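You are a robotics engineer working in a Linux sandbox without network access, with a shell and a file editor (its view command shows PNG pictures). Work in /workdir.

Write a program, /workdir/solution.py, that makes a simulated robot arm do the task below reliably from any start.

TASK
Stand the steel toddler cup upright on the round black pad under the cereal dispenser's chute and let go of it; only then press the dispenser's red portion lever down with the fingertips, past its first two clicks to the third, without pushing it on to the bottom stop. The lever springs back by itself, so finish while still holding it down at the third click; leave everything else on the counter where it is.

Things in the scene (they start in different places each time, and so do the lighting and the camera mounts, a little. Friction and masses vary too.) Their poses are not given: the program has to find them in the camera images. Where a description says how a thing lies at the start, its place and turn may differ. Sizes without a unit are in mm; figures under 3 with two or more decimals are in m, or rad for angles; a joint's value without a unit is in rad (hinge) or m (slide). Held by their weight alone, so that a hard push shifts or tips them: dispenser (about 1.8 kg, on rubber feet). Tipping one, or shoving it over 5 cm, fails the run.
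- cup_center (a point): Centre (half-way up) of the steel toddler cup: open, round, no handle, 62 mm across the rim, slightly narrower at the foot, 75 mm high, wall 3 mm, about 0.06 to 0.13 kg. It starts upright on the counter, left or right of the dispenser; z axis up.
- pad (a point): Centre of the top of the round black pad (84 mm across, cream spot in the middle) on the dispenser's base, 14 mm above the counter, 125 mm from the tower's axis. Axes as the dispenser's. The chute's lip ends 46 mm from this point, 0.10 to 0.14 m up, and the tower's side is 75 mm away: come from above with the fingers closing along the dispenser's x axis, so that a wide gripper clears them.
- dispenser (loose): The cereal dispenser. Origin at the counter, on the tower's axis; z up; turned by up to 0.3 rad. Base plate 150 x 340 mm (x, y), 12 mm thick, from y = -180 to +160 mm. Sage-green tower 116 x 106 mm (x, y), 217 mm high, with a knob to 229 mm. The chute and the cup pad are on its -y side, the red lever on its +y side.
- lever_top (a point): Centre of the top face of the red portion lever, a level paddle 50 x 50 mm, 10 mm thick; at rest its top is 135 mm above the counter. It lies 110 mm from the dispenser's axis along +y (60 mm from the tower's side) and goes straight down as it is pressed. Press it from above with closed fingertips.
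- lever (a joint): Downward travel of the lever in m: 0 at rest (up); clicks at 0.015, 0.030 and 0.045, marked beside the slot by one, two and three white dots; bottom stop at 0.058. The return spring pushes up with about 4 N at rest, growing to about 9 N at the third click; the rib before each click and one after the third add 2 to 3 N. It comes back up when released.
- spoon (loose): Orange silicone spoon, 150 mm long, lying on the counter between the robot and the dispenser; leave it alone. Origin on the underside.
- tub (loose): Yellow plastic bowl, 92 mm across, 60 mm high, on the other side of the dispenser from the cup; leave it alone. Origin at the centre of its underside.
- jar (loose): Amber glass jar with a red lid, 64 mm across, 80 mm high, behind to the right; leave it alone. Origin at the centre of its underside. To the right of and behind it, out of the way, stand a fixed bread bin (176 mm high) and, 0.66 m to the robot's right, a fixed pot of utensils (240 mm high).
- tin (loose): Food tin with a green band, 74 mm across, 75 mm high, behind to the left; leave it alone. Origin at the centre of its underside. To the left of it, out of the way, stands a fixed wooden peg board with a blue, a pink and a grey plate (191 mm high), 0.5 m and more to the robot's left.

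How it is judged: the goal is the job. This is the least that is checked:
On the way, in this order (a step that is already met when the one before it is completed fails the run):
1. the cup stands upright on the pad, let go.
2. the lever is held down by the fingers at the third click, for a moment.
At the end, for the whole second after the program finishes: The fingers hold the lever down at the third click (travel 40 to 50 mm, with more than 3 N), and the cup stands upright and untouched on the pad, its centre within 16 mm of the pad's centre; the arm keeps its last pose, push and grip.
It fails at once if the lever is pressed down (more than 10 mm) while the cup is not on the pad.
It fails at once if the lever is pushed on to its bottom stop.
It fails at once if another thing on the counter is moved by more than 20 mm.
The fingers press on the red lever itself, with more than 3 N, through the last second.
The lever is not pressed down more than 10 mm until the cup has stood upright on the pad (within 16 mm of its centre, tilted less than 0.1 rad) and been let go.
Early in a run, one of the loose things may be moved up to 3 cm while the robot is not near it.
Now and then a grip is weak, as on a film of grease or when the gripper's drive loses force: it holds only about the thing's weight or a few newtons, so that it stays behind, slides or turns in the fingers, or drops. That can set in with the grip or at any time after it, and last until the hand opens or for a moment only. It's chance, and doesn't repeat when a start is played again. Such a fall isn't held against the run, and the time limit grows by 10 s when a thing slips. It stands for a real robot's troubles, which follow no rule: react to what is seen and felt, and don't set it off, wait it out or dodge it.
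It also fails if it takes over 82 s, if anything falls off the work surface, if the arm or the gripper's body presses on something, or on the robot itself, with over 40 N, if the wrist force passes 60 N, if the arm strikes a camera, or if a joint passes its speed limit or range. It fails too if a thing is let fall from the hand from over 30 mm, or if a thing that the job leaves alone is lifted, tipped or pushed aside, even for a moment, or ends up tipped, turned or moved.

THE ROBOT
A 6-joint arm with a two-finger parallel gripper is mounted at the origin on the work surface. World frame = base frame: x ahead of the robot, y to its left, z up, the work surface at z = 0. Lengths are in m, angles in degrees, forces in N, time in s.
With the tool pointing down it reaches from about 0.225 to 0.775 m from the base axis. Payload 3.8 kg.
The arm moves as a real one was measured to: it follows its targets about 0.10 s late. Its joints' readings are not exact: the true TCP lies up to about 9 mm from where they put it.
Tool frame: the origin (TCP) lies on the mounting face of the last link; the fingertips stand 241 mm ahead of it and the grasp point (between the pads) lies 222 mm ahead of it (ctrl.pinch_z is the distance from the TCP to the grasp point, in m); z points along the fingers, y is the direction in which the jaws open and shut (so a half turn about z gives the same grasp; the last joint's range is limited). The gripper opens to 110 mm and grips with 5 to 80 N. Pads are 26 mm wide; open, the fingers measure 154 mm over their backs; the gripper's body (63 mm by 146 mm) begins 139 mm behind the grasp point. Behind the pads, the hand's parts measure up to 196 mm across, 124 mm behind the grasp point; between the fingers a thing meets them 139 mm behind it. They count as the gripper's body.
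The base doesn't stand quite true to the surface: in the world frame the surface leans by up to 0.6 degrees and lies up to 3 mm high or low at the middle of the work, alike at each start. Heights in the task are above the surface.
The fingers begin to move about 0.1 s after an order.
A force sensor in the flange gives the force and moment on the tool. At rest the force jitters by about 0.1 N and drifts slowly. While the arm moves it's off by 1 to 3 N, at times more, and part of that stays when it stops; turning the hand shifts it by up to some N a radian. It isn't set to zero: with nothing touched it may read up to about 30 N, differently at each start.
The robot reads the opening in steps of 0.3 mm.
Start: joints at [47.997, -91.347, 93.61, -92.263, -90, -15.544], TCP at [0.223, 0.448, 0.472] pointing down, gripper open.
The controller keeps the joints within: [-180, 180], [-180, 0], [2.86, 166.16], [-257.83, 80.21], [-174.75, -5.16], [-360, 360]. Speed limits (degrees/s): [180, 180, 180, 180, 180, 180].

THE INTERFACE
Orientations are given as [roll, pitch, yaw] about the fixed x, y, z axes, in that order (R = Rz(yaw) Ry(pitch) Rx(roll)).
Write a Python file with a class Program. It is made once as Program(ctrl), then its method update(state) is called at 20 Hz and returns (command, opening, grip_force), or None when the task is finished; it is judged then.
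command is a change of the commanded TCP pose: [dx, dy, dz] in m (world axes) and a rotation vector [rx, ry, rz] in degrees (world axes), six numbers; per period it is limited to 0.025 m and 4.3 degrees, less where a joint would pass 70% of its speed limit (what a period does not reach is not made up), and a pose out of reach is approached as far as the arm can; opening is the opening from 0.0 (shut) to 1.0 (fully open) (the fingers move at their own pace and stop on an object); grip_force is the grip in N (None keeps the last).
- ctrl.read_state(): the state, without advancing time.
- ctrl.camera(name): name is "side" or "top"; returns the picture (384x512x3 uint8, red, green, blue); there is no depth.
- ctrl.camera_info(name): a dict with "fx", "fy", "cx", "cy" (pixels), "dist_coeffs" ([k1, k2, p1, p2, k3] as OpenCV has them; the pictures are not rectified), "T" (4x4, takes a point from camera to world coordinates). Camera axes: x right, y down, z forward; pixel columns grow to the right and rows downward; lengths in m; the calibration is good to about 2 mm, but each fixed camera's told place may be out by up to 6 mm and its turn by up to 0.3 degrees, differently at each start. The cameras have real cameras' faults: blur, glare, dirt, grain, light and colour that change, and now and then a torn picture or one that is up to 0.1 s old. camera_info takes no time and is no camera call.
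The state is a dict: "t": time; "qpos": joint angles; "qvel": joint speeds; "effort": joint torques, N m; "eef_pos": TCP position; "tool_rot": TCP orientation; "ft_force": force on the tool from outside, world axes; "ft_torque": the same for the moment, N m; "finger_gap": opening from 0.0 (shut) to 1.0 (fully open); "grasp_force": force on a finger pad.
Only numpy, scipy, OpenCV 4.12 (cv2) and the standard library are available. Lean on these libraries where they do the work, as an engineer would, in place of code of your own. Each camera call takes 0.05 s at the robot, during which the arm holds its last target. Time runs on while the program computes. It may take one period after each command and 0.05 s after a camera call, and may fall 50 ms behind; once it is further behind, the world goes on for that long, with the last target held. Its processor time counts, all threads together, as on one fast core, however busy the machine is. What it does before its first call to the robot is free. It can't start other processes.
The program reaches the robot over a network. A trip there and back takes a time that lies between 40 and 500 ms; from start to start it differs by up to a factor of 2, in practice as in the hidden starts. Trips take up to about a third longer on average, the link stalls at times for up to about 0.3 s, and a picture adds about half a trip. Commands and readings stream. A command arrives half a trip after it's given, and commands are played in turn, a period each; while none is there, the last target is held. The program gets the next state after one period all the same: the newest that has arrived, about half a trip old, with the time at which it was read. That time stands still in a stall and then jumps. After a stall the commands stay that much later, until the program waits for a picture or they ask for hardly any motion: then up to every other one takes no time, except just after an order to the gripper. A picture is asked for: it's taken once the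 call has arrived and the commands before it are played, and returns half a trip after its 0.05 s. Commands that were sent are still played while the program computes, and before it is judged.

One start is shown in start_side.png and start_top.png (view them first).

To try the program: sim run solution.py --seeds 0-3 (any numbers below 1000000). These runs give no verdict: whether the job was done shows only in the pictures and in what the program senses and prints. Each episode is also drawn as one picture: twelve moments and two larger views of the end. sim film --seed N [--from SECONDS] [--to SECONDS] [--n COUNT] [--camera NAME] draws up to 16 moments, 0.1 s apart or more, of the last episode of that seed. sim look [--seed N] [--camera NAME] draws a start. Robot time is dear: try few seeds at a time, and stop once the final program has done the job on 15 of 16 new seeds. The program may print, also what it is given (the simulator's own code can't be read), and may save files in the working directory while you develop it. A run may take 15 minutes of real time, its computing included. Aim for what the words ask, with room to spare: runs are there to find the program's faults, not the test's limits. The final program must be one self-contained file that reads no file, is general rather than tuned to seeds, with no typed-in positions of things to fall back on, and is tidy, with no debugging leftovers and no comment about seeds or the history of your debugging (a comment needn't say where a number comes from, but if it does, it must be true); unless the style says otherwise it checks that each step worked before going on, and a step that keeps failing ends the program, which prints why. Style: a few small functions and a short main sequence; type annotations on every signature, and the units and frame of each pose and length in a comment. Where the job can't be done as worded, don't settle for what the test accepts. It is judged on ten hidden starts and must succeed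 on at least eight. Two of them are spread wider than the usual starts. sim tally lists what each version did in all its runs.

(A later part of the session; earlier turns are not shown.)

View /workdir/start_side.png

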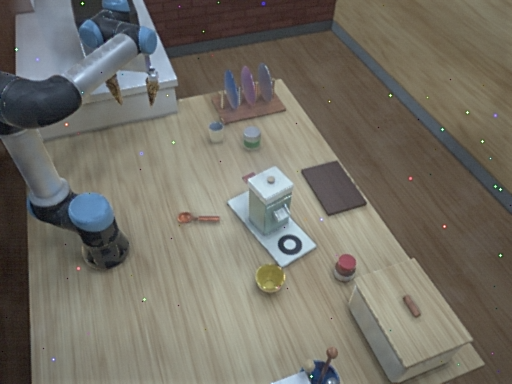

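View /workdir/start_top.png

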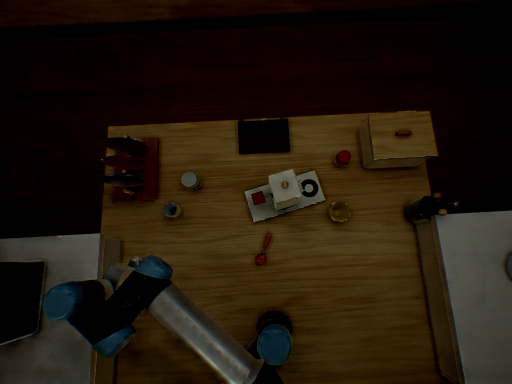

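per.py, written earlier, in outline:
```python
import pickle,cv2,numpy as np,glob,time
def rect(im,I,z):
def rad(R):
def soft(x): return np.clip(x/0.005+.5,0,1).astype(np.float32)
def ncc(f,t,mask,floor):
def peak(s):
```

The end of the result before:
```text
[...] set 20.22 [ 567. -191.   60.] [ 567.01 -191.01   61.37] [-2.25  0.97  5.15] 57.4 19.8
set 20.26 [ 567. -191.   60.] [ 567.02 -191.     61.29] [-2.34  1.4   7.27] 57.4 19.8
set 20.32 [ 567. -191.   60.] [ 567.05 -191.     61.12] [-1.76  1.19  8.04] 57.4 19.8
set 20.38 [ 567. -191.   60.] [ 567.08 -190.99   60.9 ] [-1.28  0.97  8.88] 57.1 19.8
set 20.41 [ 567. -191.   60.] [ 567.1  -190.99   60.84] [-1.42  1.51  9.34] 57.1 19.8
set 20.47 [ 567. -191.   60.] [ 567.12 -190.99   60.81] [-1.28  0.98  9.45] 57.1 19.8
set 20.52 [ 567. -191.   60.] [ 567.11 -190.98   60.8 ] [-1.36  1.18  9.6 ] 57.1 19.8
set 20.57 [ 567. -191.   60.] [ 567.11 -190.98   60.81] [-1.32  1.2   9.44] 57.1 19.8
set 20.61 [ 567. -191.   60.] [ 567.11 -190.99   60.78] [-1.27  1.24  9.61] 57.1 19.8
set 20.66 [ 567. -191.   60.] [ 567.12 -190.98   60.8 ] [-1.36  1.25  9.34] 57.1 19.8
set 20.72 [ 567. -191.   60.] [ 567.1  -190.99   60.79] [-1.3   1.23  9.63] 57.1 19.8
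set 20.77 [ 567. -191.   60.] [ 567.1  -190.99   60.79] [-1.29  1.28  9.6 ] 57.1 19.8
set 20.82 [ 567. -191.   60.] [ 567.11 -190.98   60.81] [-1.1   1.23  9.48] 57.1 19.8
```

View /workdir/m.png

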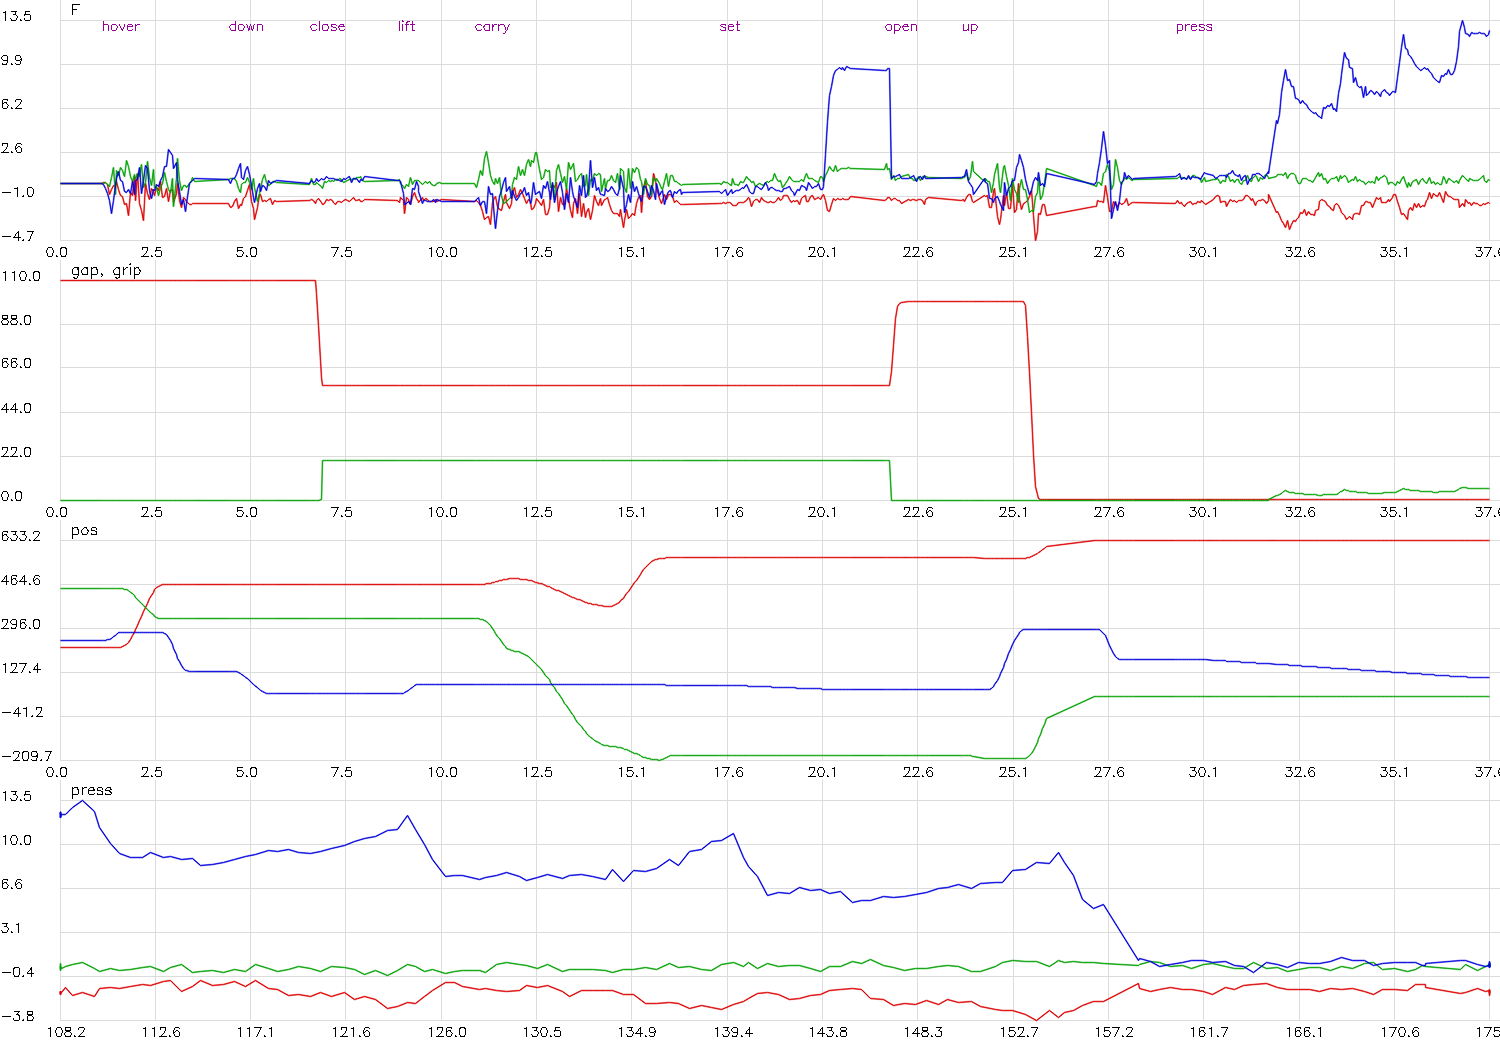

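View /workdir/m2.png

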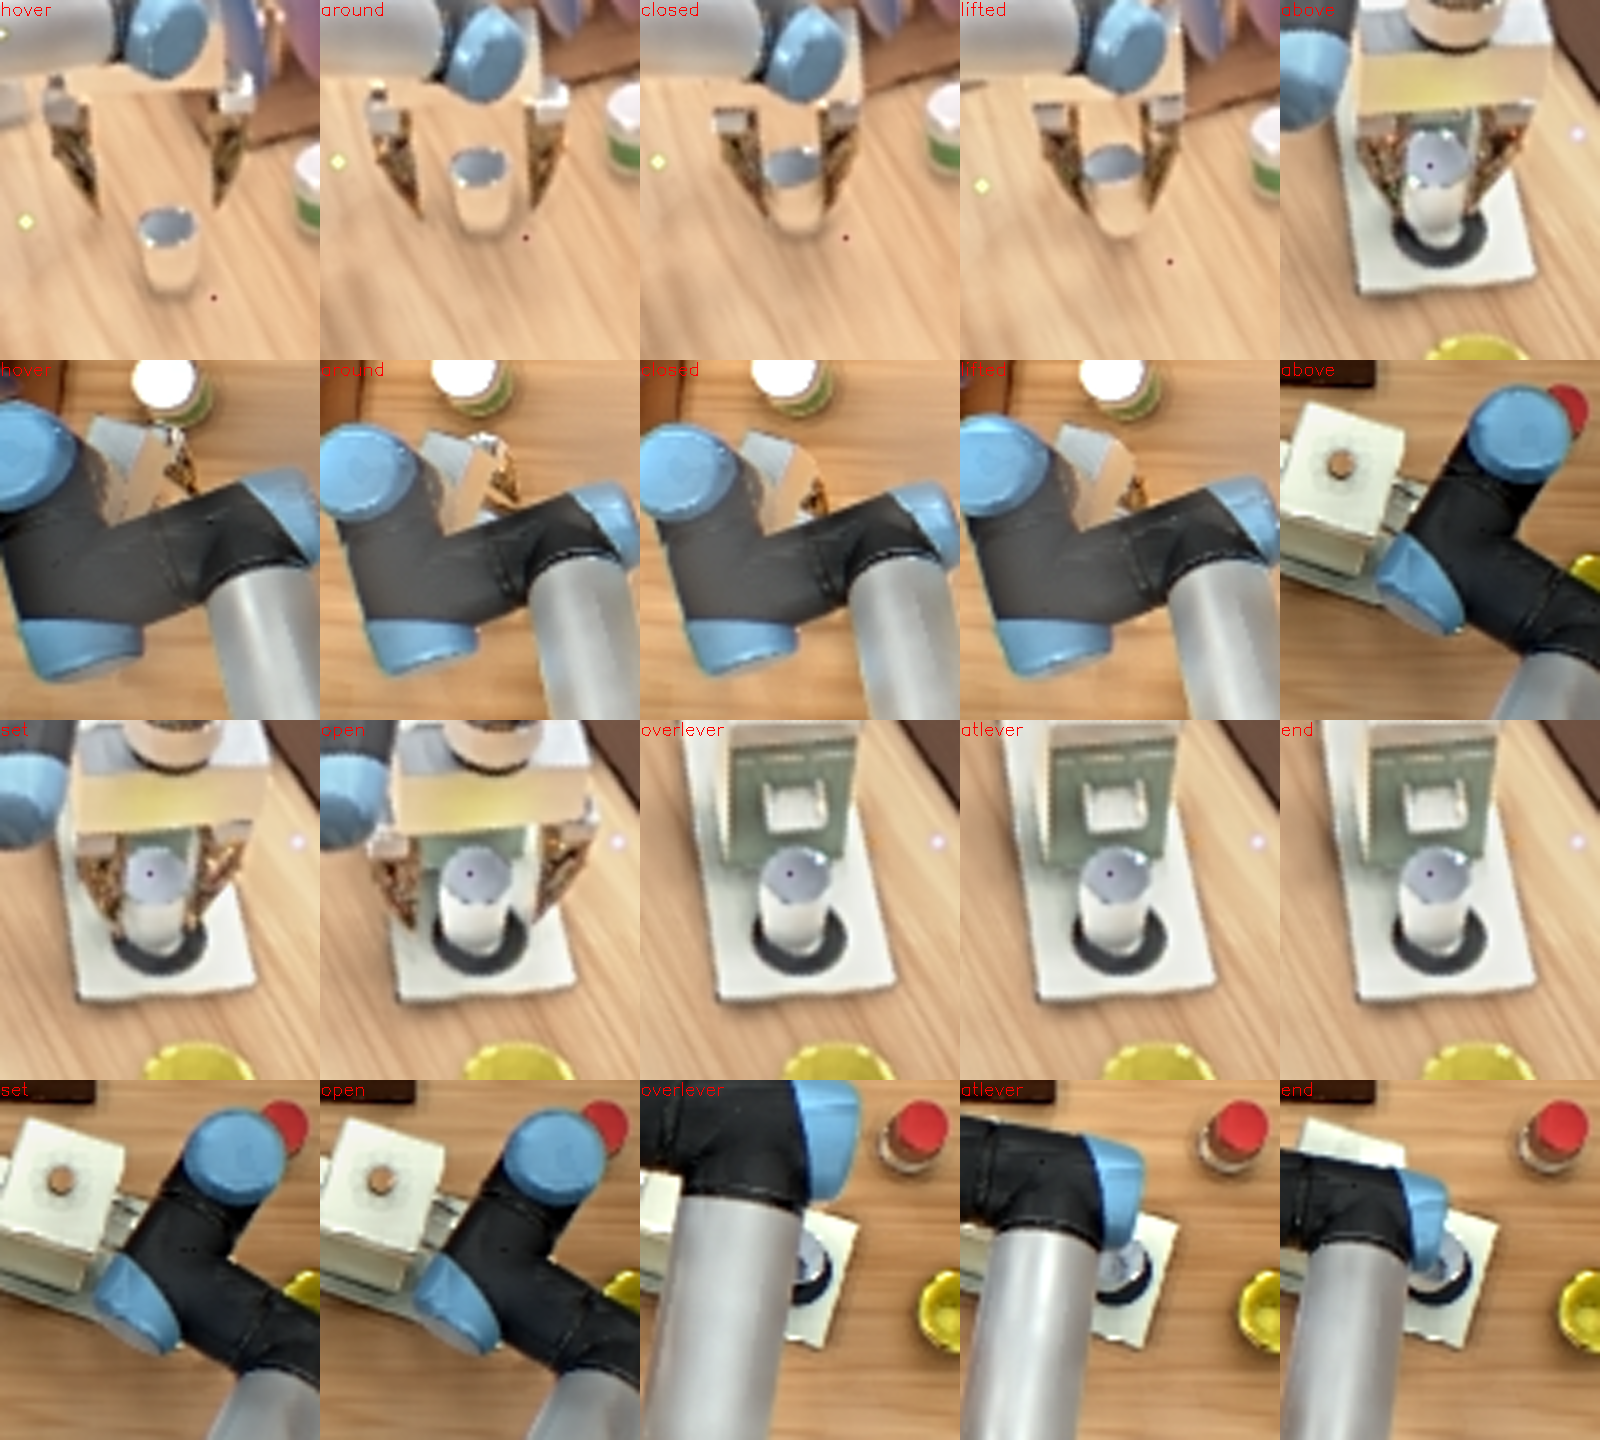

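```bash
cd /workdir; cat > t2.py <<'E'
from per import *
def circ(p,R,floor=0.02):
    m=p.mean(2,keepdims=True);p=np.dstack([m,2*(p-m)]);p=cv2.GaussianBlur(p,(0,0),0.8)
    gx=cv2.Sobel(p,-1,1,0,scale=1/8);gy=cv2.Sobel(p,-1,0,1,scale=1/8)
    e=(gx*gx+gy*gy).sum(2)+floor**2;a=(gx*gx-gy*gy).sum(2)/e;b=2*(gx*gy).sum(2)/e
    n=int(R/RES)+4;u,v=np.meshgrid(np.arange(-n,n+1),np.arange(-n,n+1));th=np.arctan2(v,u);w=np.exp(-.5*((np.hypot(u,v)-R/RES)/.8)**2);w/=w.sum()
    return cv2.filter2D(a,-1,np.float32(w*np.cos(2*th)))+cv2.filter2D(b,-1,np.float32(w*np.sin(2*th)))
X,Y=np.meshgrid(LO[0]+RES*np.arange(N[0]),LO[1]+RES*np.arange(N[1]),indexing='ij')
def tops(s,k,r=12):
    s=s.copy();o=[]
    for j in range(k):
        p,v,i=peak(s);o.append('(%.3f %.3f %.2f)'%(*p,v));cv2.circle(s,i[::-1],r,0,-1)
    return ' '.join(o)
for k,f in enumerate(sorted(glob.glob('data/p*.pkl'))):
    d=pickle.load(open(f,'rb'))
    for n in('side','top'):
        p=rect(clean(d[n][:3]),d[n+'_info'],.075);print(k,n,tops(circ(p,.029),4),'| tin',tops(circ(p,.037),2))
for f in sorted(glob.glob('logs/e*.pkl')):
    log,pics,I=pickle.load(open(f,'rb'))
    for tag,p,yaw,d in pics[1:9]:
        z={'lifted':.11,'above':.105,'set':.089,'open':.089,'overlever':.089}.get(tag,.075)
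        if tag=='overlever':p=pics[7][1]
        P=rect(clean(d['side']),I['side'],z);m=np.hypot(X-p[0],Y-p[1])<.06
        print(tag,p[:2],[tops(circ(P,R)*m,2,6) for R in(.027,.029,.031)])
E
python3 t2.py
```

```text
0 side (0.714 -0.324 0.84) (0.550 -0.226 0.82) (0.458 0.328 0.81) (0.644 0.356 0.73) | tin (0.544 -0.230 0.98) (0.508 -0.374 0.81)
0 top (0.722 -0.322 0.92) (0.470 0.336 0.90) (0.654 0.360 0.90) (0.550 -0.180 0.88) | tin (0.556 -0.180 0.95) (0.654 0.360 0.91)
1 side (0.710 -0.358 0.89) (0.618 -0.058 0.82) (0.602 0.336 0.81) (0.640 -0.068 0.57) | tin (0.626 -0.062 0.98) (0.494 -0.402 0.87)
1 top (0.706 -0.344 0.92) (0.602 0.352 0.91) (0.706 0.312 0.86) (0.314 -0.062 0.76) | tin (0.630 0.000 0.93) (0.708 0.312 0.85)
2 side (0.408 0.494 0.84) (0.734 -0.344 0.84) (0.528 -0.162 0.82) (0.684 0.368 0.75) | tin (0.532 -0.156 0.98) (0.684 0.370 0.81)
2 top (0.678 0.366 0.90) (0.404 0.492 0.89) (0.526 -0.116 0.84) (0.620 0.114 0.76) | tin (0.534 -0.114 0.94) (0.678 0.364 0.93)
3 side (0.450 0.386 0.84) (0.726 -0.388 0.77) (0.568 -0.236 0.76) (0.298 0.028 0.75) | tin (0.562 -0.228 0.95) (0.510 -0.442 0.71)
3 top (0.736 0.380 0.92) (0.446 0.386 0.91) (0.560 -0.178 0.89) (0.720 -0.386 0.86) | tin (0.566 -0.176 0.96) (0.736 0.378 0.92)
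4 side (0.436 -0.466 0.90) (0.678 -0.300 0.86) (0.506 -0.174 0.84) (0.466 0.408 0.74) | tin (0.514 -0.174 0.98) (0.468 0.410 0.73)
4 top (0.678 -0.300 0.94) (0.438 -0.466 0.89) (0.528 -0.128 0.88) (0.678 0.360 0.87) | tin (0.522 -0.128 0.95) (0.680 0.362 0.89)
5 side (0.560 0.310 0.91) (0.710 -0.324 0.85) (0.590 -0.090 0.79) (0.308 0.010 0.75) | tin (0.582 -0.096 0.98) (0.468 -0.416 0.79)
5 top (0.710 -0.324 0.93) (0.560 0.318 0.92) (0.724 0.308 0.91) (0.594 -0.046 0.86) | tin (0.586 -0.048 0.96) (0.464 -0.404 0.93)
6 side (0.488 -0.388 0.90) (0.708 -0.300 0.87) (0.562 -0.166 0.84) (0.306 0.074 0.74) | tin (0.554 -0.166 0.98) (0.704 -0.306 0.69)
6 top (0.710 -0.302 0.87) (0.636 0.306 0.85) (0.486 -0.392 0.85) (0.566 -0.126 0.83) | tin (0.558 -0.126 0.93) (0.636 0.306 0.85)
7 side (0.452 -0.490 0.91) (0.728 -0.332 0.84) (0.490 -0.158 0.80) (0.690 0.352 0.72) | tin (0.482 -0.156 0.98) (0.690 0.356 0.75)
7 top (0.692 0.364 0.93) (0.454 -0.484 0.91) (0.732 -0.326 0.90) (0.480 -0.106 0.77) | tin (0.694 0.362 0.94) (0.490 -0.104 0.89)
8 side (0.508 0.322 0.83) (0.688 -0.374 0.82) (0.474 -0.080 0.81) (0.676 0.360 0.68) | tin (0.484 -0.082 0.97) (0.438 -0.376 0.73)
8 top (0.692 -0.380 0.92) (0.682 0.358 0.91) (0.512 0.320 0.90) (0.500 -0.042 0.87) | tin (0.494 -0.036 0.97) (0.684 0.358 0.92)
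9 side (0.466 -0.320 0.84) (0.668 -0.358 0.81) (0.530 -0.078 0.73) (0.508 -0.068 0.59) | tin (0.520 -0.074 0.94) (0.468 -0.318 0.63)
9 top (0.480 -0.318 0.90) (0.680 -0.362 0.77) (0.532 -0.028 0.69) (0.526 0.212 0.69) | tin (0.542 -0.028 0.87) (0.728 0.374 0.84)
10 side (0.420 0.522 0.88) (0.728 -0.330 0.80) (0.512 -0.260 0.65) (0.536 -0.262 0.62) | tin (0.522 -0.262 0.90) (0.458 -0.420 0.67)
10 top (0.420 0.516 0.92) (0.678 0.326 0.90) (0.722 -0.336 0.86) (0.518 -0.226 0.82) | tin (0.678 0.324 0.94) (0.526 -0.220 0.88)
11 side (0.454 -0.402 0.83) (0.680 -0.328 0.82) (0.692 0.334 0.81) (0.558 -0.228 0.74) | tin (0.548 -0.228 0.95) (0.694 0.338 0.78)
11 top (0.684 0.330 0.83) (0.674 -0.334 0.82) (0.642 0.034 0.72) (0.558 -0.188 0.72) | tin (0.548 -0.186 0.85) (0.682 0.326 0.84)
hover [ 0.488 -0.391] ['(0.470 -0.398 0.81) (0.472 -0.386 0.47)', '(0.470 -0.398 0.86) (0.462 -0.408 0.44)', '(0.470 -0.396 0.86) (0.462 -0.406 0.53)']
around [ 0.488 -0.391] ['(0.470 -0.398 0.80) (0.472 -0.386 0.47)', '(0.470 -0.398 0.86) (0.462 -0.408 0.45)', '(0.470 -0.396 0.87) (0.462 -0.406 0.54)']
closed [ 0.488 -0.391] ['(0.490 -0.400 0.82) (0.492 -0.388 0.45)', '(0.490 -0.400 0.86) (0.478 -0.402 0.47)', '(0.488 -0.400 0.81) (0.486 -0.412 0.42)']
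lifted [ 0.488 -0.391] ['(0.488 -0.402 0.85) (0.490 -0.390 0.54)', '(0.488 -0.400 0.86) (0.490 -0.388 0.39)', '(0.488 -0.400 0.81) (0.486 -0.412 0.35)']
above [ 0.574 -0.129] ['(0.572 -0.136 0.68) (0.546 -0.182 0.56)', '(0.572 -0.136 0.63) (0.552 -0.184 0.61)', '(0.552 -0.184 0.64) (0.570 -0.140 0.53)']
set [ 0.574 -0.129] ['(0.574 -0.138 0.69) (0.548 -0.180 0.56)', '(0.574 -0.138 0.64) (0.554 -0.184 0.53)', '(0.570 -0.140 0.55) (0.554 -0.184 0.54)']
open [ 0.574 -0.129] ['(0.572 -0.138 0.68) (0.550 -0.178 0.46)', '(0.572 -0.138 0.68) (0.554 -0.184 0.44)', '(0.572 -0.140 0.64) (0.540 -0.178 0.44)']
overlever [ 0.574 -0.129] ['(0.572 -0.138 0.68) (0.548 -0.178 0.45)', '(0.572 -0.138 0.68) (0.540 -0.178 0.44)', '(0.572 -0.138 0.56) (0.540 -0.178 0.47)']
hover [0.463 0.331] ['(0.458 0.328 0.84) (0.466 0.318 0.59)', '(0.458 0.328 0.85) (0.460 0.316 0.60)', '(0.458 0.328 0.83) (0.460 0.316 0.60)']
around [0.463 0.331] ['(0.458 0.328 0.84) (0.466 0.318 0.59)', '(0.458 0.328 0.85) (0.460 0.316 0.59)', '(0.458 0.328 0.83) (0.460 0.316 0.60)']
closed [0.463 0.331] ['(0.450 0.330 0.77) (0.462 0.334 0.51)', '(0.450 0.330 0.75) (0.462 0.334 0.51)', '(0.452 0.332 0.70) (0.450 0.320 0.51)']
lifted [0.463 0.331] ['(0.452 0.334 0.78) (0.450 0.322 0.54)', '(0.452 0.334 0.75) (0.450 0.322 0.61)', '(0.454 0.334 0.69) (0.450 0.322 0.62)']
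above [ 0.567 -0.191] ['(0.560 -0.182 0.55) (0.570 -0.174 0.48)', '(0.560 -0.184 0.57) (0.570 -0.176 0.53)', '(0.564 -0.180 0.54) (0.574 -0.172 0.45)']
set [ 0.567 -0.191] ['(0.562 -0.182 0.64) (0.540 -0.230 0.44)', '(0.562 -0.182 0.69) (0.570 -0.172 0.47)', '(0.564 -0.182 0.67) (0.574 -0.170 0.48)']
open [ 0.567 -0.191] ['(0.562 -0.182 0.65) (0.538 -0.232 0.53)', '(0.562 -0.182 0.71) (0.530 -0.230 0.47)', '(0.562 -0.182 0.67) (0.540 -0.242 0.50)']
overlever [ 0.567 -0.191] ['(0.564 -0.180 0.67) (0.538 -0.232 0.52)', '(0.564 -0.180 0.73) (0.546 -0.234 0.48)', '(0.564 -0.180 0.67) (0.546 -0.240 0.53)']
```

```bash
cd /workdir; cat > solution.py <<'E'
"""Stand the steel cup on the dispenser's pad, then hold the lever at its third click.

Lengths are in m, angles in degrees and forces in N. Positions are in the world frame unless a
comment names the pad frame: origin at the pad's centre, axes as the dispenser's (+y to the lever).
The hand always points down; its position is that of the grasp point between the pads.
"""
from dataclasses import dataclass
from typing import Any, Callable, Generator, NamedTuple, Optional, Sequence

import cv2
import numpy as np

Array = np.ndarray
Command = tuple[Array, float, float]  # pose change (world), opening 0..1, grip force
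Steps = Generator[Command, None, Any]  # a behaviour: yields one command per control period

# Sizes of things, m; heights are above the counter.
CUP_RADIUS, CUP_HEIGHT = 0.030, 0.075  # the radius is to the middle of the wall, at the rim
PAD_RADIUS, SPOT_RADIUS, PAD_HEIGHT = 0.042, 0.021, 0.014
LEVER_HALF, LEVER_HEIGHT, THIRD_CLICK, CLICK_PITCH = 0.025, 0.135, 0.045, 0.015
TIN_RADIUS, TIN_HEIGHT = 0.037, 0.075
JAR_RADIUS, JAR_HEIGHT = 0.032, 0.080
TUB_RADIUS, TUB_HEIGHT = 0.046, 0.060
TOWER_Y, LEVER_Y = 0.125, 0.235  # m, pad frame

# The hand, m: full opening, and fingertips below the grasp point.
FULL_GAP, TIP = 0.110, 0.019
GRIP = 25.0  # N
PERIOD = 0.05  # s

# Heights of the grasp point, m, world frame.
GRASP_Z, CARRY_Z, HOVER_Z, TRAVEL_Z = 0.048, 0.083, 0.135, 0.275
LOOKOUT = np.array([0.26, 0.16, TRAVEL_Z])  # m, world: here the arm hides nothing from the cameras
LANE_X = -0.18  # m, pad frame: the hand passes the tower along this line
STAGING = (-0.13, -0.03)  # m, pad frame: beside the pad, with cup and pad in the side camera's view

# Pictures are searched on level grids with this cell size, m. The whole work area (m, world x, y):
CELL = 0.002
AREA_CENTRE, AREA_HALF = np.array([0.50, 0.0]), np.array([0.32, 0.62])
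# Weights on log red, green and blue.
BRIGHT, BLUE, RED, YELLOW = np.float32([[1 / 3] * 3, [-1, 0, 1], [1, -1, 0], [0, 1, -1]])


class StepFailed(Exception):
    """A step did not work; the message says why."""


# ---------------------------------------------------------------- vision

class Match(NamedTuple):
    xy: Array  # m, world frame, by one camera's calibration
    score: float  # 1 is a perfect fit


class View:
    """One camera's picture, as log colours, which makes the matching indifferent to the light."""

    def __init__(self, ctrl: Any, name: str, shots: int = 3) -> None:
        image = np.median([ctrl.camera(name) for _ in range(shots)], axis=0).astype(np.float32)
        self.image = np.log(cv2.medianBlur(image, 3) + 0.15 * np.median(image[100:300, 150:380]) + 2)
        info = ctrl.camera_info(name)
        lens = np.array([[info["fx"], 0, info["cx"]], [0, info["fy"], info["cy"]], [0, 0, 1]])
        self.projection = lens @ np.linalg.inv(info["T"])[:3]  # world m to pixels
        self.place = info["T"][:2, 3]  # m, world x, y


class Plane:
    """A view resampled on the level plane at height z (m), centre +- half (m, world x, y)."""

    def __init__(self, view: View, z: float, centre: Array = AREA_CENTRE,
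                 half: Array | float = AREA_HALF) -> None:
        low = centre - half
        rows, cols = np.broadcast_to(np.round(2 * half / CELL), 2).astype(int)
        to_world = np.array([[0, CELL, low[0]], [CELL, 0, low[1]], [0, 0, z], [0, 0, 1]])
        self.image = cv2.warpPerspective(
            view.image, view.projection @ to_world, (cols, rows),
            flags=cv2.INTER_LINEAR | cv2.WARP_INVERSE_MAP, borderMode=cv2.BORDER_REPLICATE)
        self.xy = low + CELL * np.dstack(np.indices((rows, cols)))  # m, world, of each cell

    def distance(self, xy: Array) -> Array:
        """Each cell's distance (m) from xy (m, world)."""
        return np.hypot(self.xy[..., 0] - xy[0], self.xy[..., 1] - xy[1])

    def correlate(self, colour: Array, template: Array, support: Array) -> Array:
        """Normalised correlation of a colour with a template; featureless areas score low."""
        image, weight = self.image @ colour, np.float32(support / support.sum())
        template = template - (template * weight).sum()
        kernel = np.float32(template * weight / np.sqrt((template ** 2 * weight).sum()))
        variance = cv2.filter2D(image ** 2, -1, weight) - cv2.filter2D(image, -1, weight) ** 2
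        return cv2.filter2D(image, -1, kernel) / np.sqrt(np.maximum(variance, 0) + 0.02 ** 2)

    def disc(self, colour: Array, radius: float) -> Array:
        """Score of a disc (radius in m) that has more of a colour than its surroundings."""
        r = np.hypot(*offsets(radius + 0.016))
        return self.correlate(colour, inside(r, radius), r < radius + 0.016)

    def outline(self, radius: float) -> Array:
        """Score of edges of any colour that run along a circle (radius in m)."""
        grey = self.image.mean(axis=2, keepdims=True)
        image = cv2.GaussianBlur(np.dstack([grey, 2 * (self.image - grey)]), (0, 0), 0.8)
        edge = cv2.Sobel(image, -1, 0, 1, scale=1 / 8) + 1j * cv2.Sobel(image, -1, 1, 0, scale=1 / 8)
        turn = (edge ** 2).sum(axis=2) / ((np.abs(edge) ** 2).sum(axis=2) + 0.02 ** 2)
        x, y = offsets(radius + 0.008)
        band = np.exp(-0.5 * ((np.hypot(x, y) - radius) / 0.0016) ** 2)
        kernel = band / band.sum() * np.exp(2j * np.arctan2(y, x))
        return sum(cv2.filter2D(np.float32(part(turn)), -1, np.float32(part(kernel)))
                   for part in (np.real, np.imag))

    def mouth(self) -> Array:
        """Score of the cup's mouth, a blue-grey disc. Its outside only mirrors the surroundings."""
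        return (self.disc(BLUE, CUP_RADIUS) + self.outline(CUP_RADIUS - 0.001)) / 2

    def best(self, score: Array) -> Match:
        """The highest peak of a score map, located to a fraction of a cell."""
        top = np.unravel_index(score.argmax(), score.shape)
        near = tuple(slice(max(i - 2, 0), i + 3) for i in top)
        weight = np.maximum(score[near] - score[top] + 0.06, 0)[..., None]
        return Match((self.xy[near] * weight).sum(axis=(0, 1)) / weight.sum(), float(score[top]))


def offsets(half: float) -> Array:
    """World x and y offsets (m) of the cells of a template that reaches out to half (m)."""
    n = int(half / CELL)
    return CELL * (np.indices((2 * n + 1, 2 * n + 1)) - n)


def inside(distance: Array, limit: float) -> Array:
    """1 where distance < limit (both m) and 0 beyond, with an edge as soft as the pictures'."""
    return np.clip((limit - distance) / 0.005 + 0.5, 0, 1)


def find_pad(view: View) -> Match:
    """The pad: a black ring."""
    plane, r = Plane(view, PAD_HEIGHT), np.hypot(*offsets(0.052))
    return plane.best(plane.correlate(BRIGHT, inside(r, SPOT_RADIUS) - inside(r, PAD_RADIUS), r < 0.052))


def find_covered_pad(view: View, near: Array) -> Match:
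    """The pad near a point (m, world), by the part of its edge that a cup on it leaves in view."""
    plane, (x, y) = Plane(view, PAD_HEIGHT, near, 0.09), offsets(0.052)
    r, away = np.hypot(x, y), (near - view.place) / np.linalg.norm(near - view.place)
    front = (np.abs(r - PAD_RADIUS) < 0.009) & (x * away[0] + y * away[1] < 0.3 * r)
    return plane.best(plane.correlate(BRIGHT, -inside(r, PAD_RADIUS), front) * (plane.distance(near) < 0.04))


def find_mouth(view: View, near: Array, z: float, reach: float) -> Match:
    """The cup's mouth at height z (m), within reach (m) of a point (m, world)."""
    plane = Plane(view, z, near, reach + 0.05)
    return plane.best(plane.mouth() * (plane.distance(near) < reach))


def find_lever(top: View, pad: Array) -> Match:
    """The red paddle, at its known distance to the left of the pad (m, world, by the same camera)."""
    plane, reach = Plane(top, LEVER_HEIGHT, pad + [0, LEVER_Y], 0.17), np.abs(offsets(0.036)).max(axis=0)
    score = plane.correlate(RED, inside(reach, LEVER_HALF), reach < 0.037)
    return plane.best(score * (np.abs(plane.distance(pad) - LEVER_Y) < 0.02))


def find_neighbours(top: View) -> list[tuple[Array, float]]:
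    """Centres (m, world) and radii (m) of the tin, the jar and the tub, those that are in view."""
    tin, jar, tub = (Plane(top, z) for z in (TIN_HEIGHT, JAR_HEIGHT, TUB_HEIGHT))
    found = [(tin.best(2 * tin.disc(BLUE, TIN_RADIUS) - tin.disc(BLUE, CUP_RADIUS)), TIN_RADIUS),
             (jar.best(jar.disc(RED, JAR_RADIUS)), JAR_RADIUS),
             (tub.best(tub.disc(YELLOW, TUB_RADIUS)), TUB_RADIUS)]
    return [(match.xy, radius) for match, radius in found if match.score > 0.8]


@dataclass
class Scene:
    """What a survey found; m, world frame. The cameras' errors are averaged."""
    pad: Array
    axes: Array  # rows: the dispenser's x and y axes
    cup: Array
    cup_on_pad: Array  # the cup's offset from the pad, which is free of the cameras' errors
    side_error: Array  # where the side camera puts the cup, less `cup`
    side_place: Array  # where the side camera is
    neighbours: list[tuple[Array, float]]

    def at(self, x: float, y: float) -> Array:
        """A point of the pad frame (m) in the world frame."""
        return self.pad + np.array([x, y]) @ self.axes

    @property
    def heading(self) -> float:
        """Direction of the dispenser's x axis, degrees from world x."""
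        return float(np.degrees(np.arctan2(self.axes[0, 1], self.axes[0, 0])))


def survey(ctrl: Any, pad_before: Optional[Array]) -> Scene:
    """Find everything from both cameras; pad_before (m, world) helps when the cup covers the pad."""
    side, top = View(ctrl, "side"), View(ctrl, "top")
    pads = [find_pad(side), find_pad(top)]
    if min(pad.score for pad in pads) < 0.8 and pad_before is not None:
        pads = [find_covered_pad(side, pad_before), find_covered_pad(top, pad_before)]
    skew = pads[0].xy - pads[1].xy  # m: side camera less top camera
    if min(pad.score for pad in pads) < 0.6 or np.linalg.norm(skew) > 0.035:
        raise StepFailed("the pad is not in sight")
    lever = find_lever(top, pads[1].xy)
    if lever.score < 0.6:
        raise StepFailed("the lever is not in sight")
    along = (lever.xy - pads[1].xy) / np.linalg.norm(lever.xy - pads[1].xy)
    neighbours = find_neighbours(top)

    plane = Plane(top, CUP_HEIGHT)
    score = plane.mouth()
    for centre, radius in neighbours:
        score[plane.distance(centre) < radius] = 0
    cup = find_mouth(top, pads[1].xy, CUP_HEIGHT + PAD_HEIGHT, 0.05)
    z = CUP_HEIGHT + PAD_HEIGHT
    if plane.best(score).score > cup.score + 0.1:
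        cup, z = plane.best(score), CUP_HEIGHT
    other = find_mouth(side, cup.xy + skew, z, 0.018)
    print('DBG survey', pads, lever, cup, other, neighbours)
    if cup.score + other.score < 1.0 and cup.score < 0.7:
        raise StepFailed("no upright cup is in sight")
    by_side = other.xy if other.score > 0.5 else cup.xy + skew
    pad, mean = (pads[0].xy + pads[1].xy) / 2, (by_side + cup.xy) / 2
    return Scene(pad, np.array([[along[1], -along[0]], along]), mean, mean - pad, by_side - mean,
                 side.place, neighbours)


# ---------------------------------------------------------------- motion

class Arm:
    """Keeps the commanded pose and turns goals into commands."""

    def __init__(self, ctrl: Any, state: dict) -> None:
        self.ctrl, self.state = ctrl, state
        self.target = self.position  # m, world: the commanded grasp point
        self.jaws = state["tool_rot"][2] + 90  # degrees from world x: the commanded closing direction
        self.opening = 1.0

    @property
    def position(self) -> Array:
        """The grasp point by the joints' readings, m, world frame."""
        return self.state["eef_pos"] - [0, 0, self.ctrl.pinch_z]

    @property
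    def gap(self) -> float:
        """Between the pads, m."""
        return self.state["finger_gap"] * FULL_GAP

    def step(self, target: Array, jaws: float) -> Command:
        """The command that takes the grasp point to target (m, world) and the jaws to an angle."""
        change = np.r_[target - self.target, 0, 0, jaws - self.jaws]
        self.target, self.jaws = target, jaws
        return change, self.opening, GRIP

    def wait(self, seconds: float) -> Steps:
        """Hold still; returns the mean wrist force (world axes) of the last 0.2 s."""
        forces = []
        for _ in range(round(seconds / PERIOD)):
            yield self.step(self.target, self.jaws)
            forces.append(self.state["ft_force"])
        return np.mean(forces[-4:], axis=0)

    def settle(self) -> Steps:
        """Wait until the readings, which come late, show the arm at its target."""
        for _ in range(30):
            yield from self.wait(PERIOD)
            if np.linalg.norm(self.position - self.target) < 0.0005:
                return
        if np.linalg.norm(self.position - self.target) > 0.005 and np.abs(self.state["qvel"]).max() < 0.5:
            self.target = self.position
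            raise StepFailed("the arm did not reach its target")

    def move(self, goal: Sequence[float], jaws: Optional[float] = None, speed: float = 0.25,
             stop: Callable[[], bool] = lambda: False) -> Steps:
        """Go straight to goal (m, world) at a mean speed (m/s); returns False if stop() ended it."""
        start, shift = self.target, np.array(goal) - self.target
        first, turn = self.jaws, 0.0 if jaws is None else jaws - self.jaws
        count = int(max(np.linalg.norm(shift) / speed, abs(turn) / 45, 0.3) / PERIOD) + 1
        for part in (1 - np.cos(np.linspace(0, np.pi, count + 1)[1:])) / 2:
            if stop():
                return False
            yield self.step(start + part * shift, first + part * turn)
        return True

    def set_gap(self, gap: float) -> Steps:
        """Move the fingers gently to a gap (m), or until they stop on something."""
        for self.opening in np.linspace(self.state["finger_gap"], gap / FULL_GAP, 12):
            yield from self.wait(PERIOD)
        for _ in range(20):
            if abs(self.gap - gap) < 0.003 or (gap < self.gap and self.state["grasp_force"] > 0.8 * GRIP):
                break
            yield from self.wait(PERIOD)
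        yield from self.wait(0.15)

    def touch(self, lowest: float, push: float, speed: float = 0.01) -> Steps:
        """Sink at speed (m/s) until something pushes back (N); False if not by lowest (m, world z)."""
        rest = yield from self.wait(0.25)
        while self.state["ft_force"][2] - rest[2] < push:
            if self.position[2] < lowest + 0.0005:
                return False
            lead = self.position[2] - 0.45 * speed  # so late readings cannot let it run far ahead
            z = min(self.target[2], max(self.target[2] - speed * PERIOD, lead, lowest))
            yield self.step(np.r_[self.target[:2], z], self.jaws)
        return True

    def rise(self) -> Steps:
        """Go straight up, clear of everything on the counter."""
        yield from self.move([*self.target[:2], TRAVEL_Z])


# ---------------------------------------------------------------- the task's steps

def choose_jaws(scene: Scene) -> float:
    """The closing direction (degrees from world x) that leaves the open fingers the most room."""
    sight = scene.cup - scene.side_place
    across = np.degrees(np.arctan2(-sight[0], sight[1]))  # keeps the cup in the side camera's view
    angles = np.arange(-90.0, 91.0, 5.0)
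    reach = np.c_[np.cos(np.radians(angles)), np.sin(np.radians(angles))]
    # Obstacles (m, world) with their radii, and how far out (m) the hand reaches at their heights.
    obstacles = [(centre, radius, 0.058) for centre, radius in scene.neighbours]
    obstacles += [(scene.at(0, LEVER_Y), 0.035, 0.07), (scene.at(0, TOWER_Y), 0.07, 0.085)]
    room = np.min([np.linalg.norm(scene.cup + sign * out * reach - centre, axis=1) - radius - 0.013
                   for centre, radius, out in obstacles for sign in (-1, 1)], axis=0)
    return float(angles[np.argmax(np.minimum(room, 0.04) - 1e-4 * np.abs(angles - across))])


def pick(arm: Arm, scene: Scene) -> Steps:
    """Grip the cup and lift it."""
    arm.opening = 1.0
    yield from arm.rise()
    yield from arm.move([*scene.cup, TRAVEL_Z], choose_jaws(scene))
    yield from arm.move([*scene.cup, HOVER_Z])
    yield from arm.settle()
    seen = find_mouth(View(arm.ctrl, "side", 2), scene.cup + scene.side_error, CUP_HEIGHT, 0.045)
    print('DBG hover', seen, seen.xy - scene.side_error - scene.cup, arm.jaws)
    if seen.score > 0.6:
        scene.cup = seen.xy - scene.side_error
        yield from arm.move([*scene.cup, HOVER_Z - 0.02], choose_jaws(scene), 0.1)
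    rest = yield from arm.wait(0.2)
    if not (yield from arm.move([*scene.cup, GRASP_Z], speed=0.05,
                                stop=lambda: np.linalg.norm(arm.state["ft_force"] - rest) > 7)):
        raise StepFailed("the fingers met something on the way down to the cup")
    yield from arm.settle()
    yield from arm.set_gap(0.0)
    print('DBG grip', arm.gap, arm.state["grasp_force"])
    if not 0.048 < arm.gap < 0.066:
        raise StepFailed("the fingers missed the cup")


def carry(arm: Arm, goals: list[Array], jaws: float, speed: float) -> Steps:
    """Take the cup through goals (m, world), turning the jaws on the last leg; watch for slips."""
    gap = arm.gap

    def slipped() -> bool:
        return abs(arm.gap - gap) > 0.0012 or arm.state["grasp_force"] < GRIP / 2

    for goal in goals:
        if not (yield from arm.move(goal, jaws, speed, slipped)):
            break
    yield from arm.settle()
    if slipped():
        raise StepFailed("the cup slipped")


def bring(arm: Arm, scene: Scene) -> Steps:
    """Lift the cup and carry it low, in front of the tower, to the staging point."""
    yield from carry(arm, [np.r_[arm.target[:2], CARRY_Z]], arm.jaws, 0.06)
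    y = (scene.cup - scene.pad) @ scene.axes[1]  # m, pad frame
    if y > 0:
        yield from carry(arm, [np.r_[scene.at(LANE_X, min(y, 0.35)), CARRY_Z]], arm.jaws, 0.12)
        yield from carry(arm, [np.r_[scene.at(LANE_X, 0.0), CARRY_Z]], scene.heading, 0.12)
    yield from carry(arm, [np.r_[scene.at(*STAGING), CARRY_Z]], scene.heading, 0.12)


def place(arm: Arm, scene: Scene) -> Steps:
    """Centre the cup on the pad by the side camera and set it down."""
    side = View(arm.ctrl, "side")
    pad = find_pad(side)
    cup = find_mouth(side, arm.target[:2] + scene.side_error, CUP_HEIGHT + CARRY_Z - GRASP_Z, 0.035)
    print('DBG staging', pad, cup, cup.xy - arm.target[:2])
    if pad.score < 0.7 or cup.score < 0.45:
        raise StepFailed("the pad and the held cup are not both in sight")
    goal = arm.target[:2] + pad.xy - cup.xy  # m, world
    low = GRASP_Z + PAD_HEIGHT + 0.009  # m, world z
    yield from carry(arm, [np.r_[goal - 0.015 * scene.axes[1], CARRY_Z], np.r_[goal, low]], arm.jaws, 0.1)
    for _ in range(3):
        if not (yield from arm.touch(GRASP_Z, 3.0, 0.007)):
            raise StepFailed("the cup was not felt to touch the pad")
        down = arm.position[2]
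        yield from arm.move([*goal, down])
        side = View(arm.ctrl, "side")
        cup = find_mouth(side, pad.xy, CUP_HEIGHT + PAD_HEIGHT, 0.028)
        print('DBG set', down, cup, cup.xy - pad.xy, find_covered_pad(side, pad.xy))
        if cup.score < 0.4 or np.linalg.norm(pad.xy - cup.xy) < 0.005:
            break
        yield from arm.move([*goal, down + 0.005])
        goal = goal + pad.xy - cup.xy
        yield from carry(arm, [np.r_[goal, down + 0.005]], arm.jaws, 0.03)


def withdraw(arm: Arm) -> Steps:
    """Put down whatever is held, let go, and go to the lookout."""
    if arm.opening == 0 and arm.gap > 0.03:
        if arm.target[2] > GRASP_Z + PAD_HEIGHT + 0.008:
            yield from arm.touch(GRASP_Z - 0.003, 3.0, 0.012)
    if arm.target[2] < HOVER_Z:
        yield from arm.set_gap(0.1)
    yield from arm.rise()
    yield from arm.move(LOOKOUT)
    yield from arm.settle()


def fit_lever_top(heights: Array, forces: Array, guess: float) -> tuple[float, float]:
    """Fit the spring and its ribs to a press; returns the hand's z at contact (m) and rib force."""
    fits = []
    for top in guess + np.arange(-0.005, 0.005, 0.0002):
        travel = top - heights
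        contact = np.clip(travel / 0.0006, 0, 1)
        rib = np.interp(travel % CLICK_PITCH, [0.002, 0.0035, 0.011], [0, 1, 0])
        terms = np.c_[np.ones_like(travel), contact, contact * travel, contact * rib]
        gains = np.linalg.lstsq(terms, forces, rcond=None)[0]
        fits.append((np.sum((terms @ gains - forces) ** 2), top, gains[3]))
    return min(fits)[1:]


def press(arm: Arm, scene: Scene) -> Steps:
    """Feel for the lever, press it past two clicks and stop in the third."""
    lever, nominal = scene.at(0, LEVER_Y), LEVER_HEIGHT + TIP  # m, world
    arm.opening = 0.0
    yield from arm.move([*scene.at(-0.1, LEVER_Y), nominal + 0.07], scene.heading)
    yield from arm.move([*lever, nominal + 0.04], speed=0.15)
    yield from arm.move([*lever, nominal + 0.018], speed=0.05)
    yield from arm.settle()
    rest = yield from arm.wait(0.3)
    trace = []  # hand height (m, world z) and upward force

    def record(steps: Steps) -> Steps:
        for command in steps:
            yield command
            trace.append((arm.position[2], arm.state["ft_force"][2] - rest[2]))

    yield from record(arm.touch(nominal - 0.018, 2.5, 0.012))
    if trace[-1][1] < 1.5:
        raise StepFailed("the fingertips did not find the lever")
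    guess = arm.position[2] + 0.001
    yield from record(arm.move([*lever, guess - 0.039], speed=0.011,
                               stop=lambda: arm.state["ft_force"][2] - rest[2] > 20))
    top, rib = fit_lever_top(*np.array(trace).T, guess)
    print('DBG lever', guess, top, rib)
    if rib < 1.0 or trace[-1][1] > 20:
        raise StepFailed("the lever's clicks were not felt")
    yield from arm.move([*lever, top - THIRD_CLICK - 0.0007], speed=0.01)
    force = (yield from arm.wait(1.0))[2] - rest[2]
    travel = top - arm.position[2]
    if not (5 < force < 15 and abs(travel - THIRD_CLICK) < 0.003):
        raise StepFailed(f"the lever is not held at the third click ({force:.1f} N)")
    print(f"Done: cup {1000 * np.linalg.norm(scene.cup_on_pad):.1f} mm from the pad's centre, "
          f"lever held at {1000 * travel:.1f} mm with {force:.1f} N.")


def main(arm: Arm) -> Steps:
    """Look; place the cup until it is seen standing on the pad; then press."""
    pad = None
    for _ in range(6):
        try:
            scene = survey(arm.ctrl, pad)
            pad = scene.pad
            if np.linalg.norm(scene.cup_on_pad) < 0.011:
                return (yield from press(arm, scene))
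            yield from pick(arm, scene)
            yield from bring(arm, scene)
            yield from place(arm, scene)
        except StepFailed as reason:
            print(f"{arm.state['t']:.1f} s: {reason}")
        yield from withdraw(arm)
    print("Giving up: too many tries failed.")


class Program:
    """Runs the main sequence, one command per call."""

    def __init__(self, ctrl: Any) -> None:
        self.arm = Arm(ctrl, ctrl.read_state())
        self.steps = main(self.arm)

    def update(self, state: dict) -> Optional[Command]:
        self.arm.state = state
        return next(self.steps, None)
E
cat > wrap.txt <<'E'

import pickle as _pk, os as _os, time as _tm
_P = Program
class _C:
    def __init__(s,c,o): s.c=c;s.o=o;s.pinch_z=c.pinch_z
    def read_state(s): return s.c.read_state()
    def camera_info(s,n): return s.c.camera_info(n)
    def camera(s,n):
        im=s.c.camera(n);o=s.o;k=len(o.log)
        if not o.pics or o.pics[-1][4]!=k: o.pics.append((o.tag(),o.p.arm.target.copy(),o.p.arm.jaws,{},k))
        o.pics[-1][3].setdefault(n,[]).append(im);return im
class Program:
    def __init__(s,c): s.c=c;s.log=[];s.pics=[];s.p=_P(_C(c,s));s.name='/workdir/logs/r%d.pkl'%(_tm.time()*1000%1e9);print('LOG',s.name)
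    def tag(s):
        g=s.p.steps.gi_yieldfrom if not s.p.steps.gi_running else None
        return g.__name__ if g else ''
    def save(s): _pk.dump((s.log,s.pics,{n:s.c.camera_info(n) for n in('side','top')}),open(s.name,'wb'))
    def update(s,st):
        s.log.append(dict(st,cmd=s.p.arm.target.copy(),tag=s.tag()))
        try: r=s.p.update(st)
        except Exception: s.save();raise
        if r is None or (st['t']>78 and len(s.log)%60==0): s.save()
        return r
np.set_printoptions(precision=4,suppress=True)
E
cat > off.py <<'E'
import pickle,glob,time,numpy as np,solution as S
np.set_printoptions(precision=3,suppress=True)
class C:
    def __init__(s,d,I): s.d=d;s.I=I;s.k=0
    def camera(s,n): s.k+=1;return s.d[n][s.k%len(s.d[n])]
    def camera_info(s,n): return s.I[n]
if __name__=='__main__':
  for f in sorted(glob.glob('data/p*.pkl')):
    d=pickle.load(open(f,'rb'));t=time.process_time()
    sc=S.survey(C(d,{n:d[n+'_info'] for n in('side','top')}),None);print(f,time.process_time()-t,sc.cup,sc.heading,S.choose_jaws(sc))
E
python3 off.py | sed 's/Match//g;s/array//g;s/xy=//g;s/score=//g' | sed -E 's/(\.[0-9]{3})[0-9]+/\1/g'
```

```text
DBG survey [(([ 0.564, -0.192]), 0.952), (([ 0.571, -0.189]), 0.964)] (([0.637, 0.036]), 0.883) (([0.469, 0.335]), 0.918) (([0.458, 0.328]), 0.866) [(([ 0.557, -0.186]), 0.037), (([ 0.718, -0.32 ]), 0.032), (([ 0.52, -0.36]), 0.046)]
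data/p000.pkl 0.299 [0.464 0.331] -16.418 -15.0
DBG survey [(([ 0.65 , -0.015]), 0.935), (([ 0.649, -0.002]), 0.963)] (([0.584, 0.222]), 0.880) (([0.602, 0.353]), 0.887) (([0.601, 0.335]), 0.826) [(([0.706, 0.314]), 0.037), (([ 0.703, -0.34 ]), 0.032), (([ 0.497, -0.382]), 0.046)]
data/p001.pkl 0.275 [0.602 0.344] 16.104 40.0
DBG survey [(([ 0.552, -0.116]), 0.952), (([ 0.547, -0.118]), 0.973)] (([0.602, 0.11 ]), 0.889) (([0.404, 0.492]), 0.889) (([0.408, 0.493]), 0.871) [(([0.678, 0.363]), 0.037), (([ 0.718, -0.346]), 0.032), (([ 0.467, -0.398]), 0.046)]
data/p002.pkl 0.281 [0.406 0.492] -13.653 -10.0
DBG survey [(([ 0.585, -0.191]), 0.936), (([ 0.581, -0.185]), 0.955)] (([0.637, 0.041]), 0.894) (([0.448, 0.39 ]), 0.923) (([0.449, 0.387]), 0.843) [(([0.734, 0.378]), 0.037), (([ 0.715, -0.38 ]), 0.032), (([ 0.509, -0.425]), 0.046)]
data/p003.pkl 0.283 [0.448 0.388] -14.121 -15.0
DBG survey [(([ 0.532, -0.133]), 0.873), (([ 0.533, -0.135]), 0.939)] (([0.562, 0.096]), 0.914) (([ 0.436, -0.466]), 0.902) (([ 0.436, -0.466]), 0.896) [(([ 0.52 , -0.133]), 0.037), (([ 0.675, -0.298]), 0.032), (([0.482, 0.414]), 0.046)]
data/p004.pkl 0.275 [ 0.436 -0.466] -7.101 -30.0
DBG survey [(([ 0.604, -0.051]), 0.921), (([ 0.601, -0.05 ]), 0.965)] (([0.588, 0.184]), 0.944) (([0.559, 0.318]), 0.928) (([0.56 , 0.311]), 0.900) [(([ 0.445, -0.619]), 0.037), (([ 0.704, -0.321]), 0.032), (([ 0.468, -0.407]), 0.046)]
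data/p005.pkl 0.280 [0.56  0.314] 3.285 -20.0
DBG survey [(([ 0.575, -0.126]), 0.937), (([ 0.572, -0.132]), 0.957)] (([0.587, 0.103]), 0.925) (([0.635, 0.305]), 0.876) (([0.641, 0.311]), 0.730) [(([ 0.45 , -0.619]), 0.037), (([ 0.704, -0.298]), 0.032), (([0.483, 0.378]), 0.046)]
data/p006.pkl 0.273 [0.638 0.308] -3.529 -20.0
DBG survey [(([ 0.499, -0.116]), 0.947), (([ 0.5  , -0.109]), 0.954)] (([0.459, 0.122]), 0.933) (([ 0.453, -0.485]), 0.901) (([ 0.451, -0.49 ]), 0.938) [(([0.692, 0.361]), 0.037), (([ 0.723, -0.321]), 0.032)]
data/p007.pkl 0.273 [ 0.452 -0.488] 10.204 -35.0
DBG survey [(([ 0.501, -0.036]), 0.937), (([ 0.506, -0.038]), 0.970)] (([0.542, 0.193]), 0.926) (([0.513, 0.32 ]), 0.918) (([0.507, 0.322]), 0.807) [(([0.684, 0.358]), 0.037), (([ 0.688, -0.376]), 0.032), (([ 0.446, -0.368]), 0.046)]
data/p008.pkl 0.276 [0.51  0.321] -8.763 -15.0
DBG survey [(([ 0.541, -0.03 ]), 0.961), (([ 0.555, -0.03 ]), 0.950)] (([0.514, 0.202]), 0.875) (([ 0.48 , -0.319]), 0.917) (([ 0.467, -0.319]), 0.894) [(([0.726, 0.372]), 0.037), (([ 0.676, -0.361]), 0.032), (([0.463, 0.392]), 0.046)]
data/p009.pkl 0.276 [ 0.473 -0.319] 9.903 -30.0
DBG survey [(([ 0.542, -0.227]), 0.962), (([ 0.538, -0.232]), 0.946)] (([ 0.586, -0.004]), 0.919) (([0.42 , 0.516]), 0.925) (([0.42 , 0.521]), 0.885) [(([0.676, 0.323]), 0.037), (([ 0.716, -0.333]), 0.032), (([ 0.458, -0.414]), 0.046)]
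data/p010.pkl 0.275 [0.42  0.519] -11.748 -10.0
DBG survey [(([ 0.568, -0.191]), 0.966), (([ 0.562, -0.194]), 0.894)] (([0.624, 0.032]), 0.875) (([0.684, 0.33 ]), 0.867) (([0.692, 0.335]), 0.852) [(([ 0.547, -0.188]), 0.037), (([ 0.669, -0.329]), 0.032), (([0.496, 0.354]), 0.046)]
data/p011.pkl 0.265 [0.688 0.332] -15.441 -20.0
```

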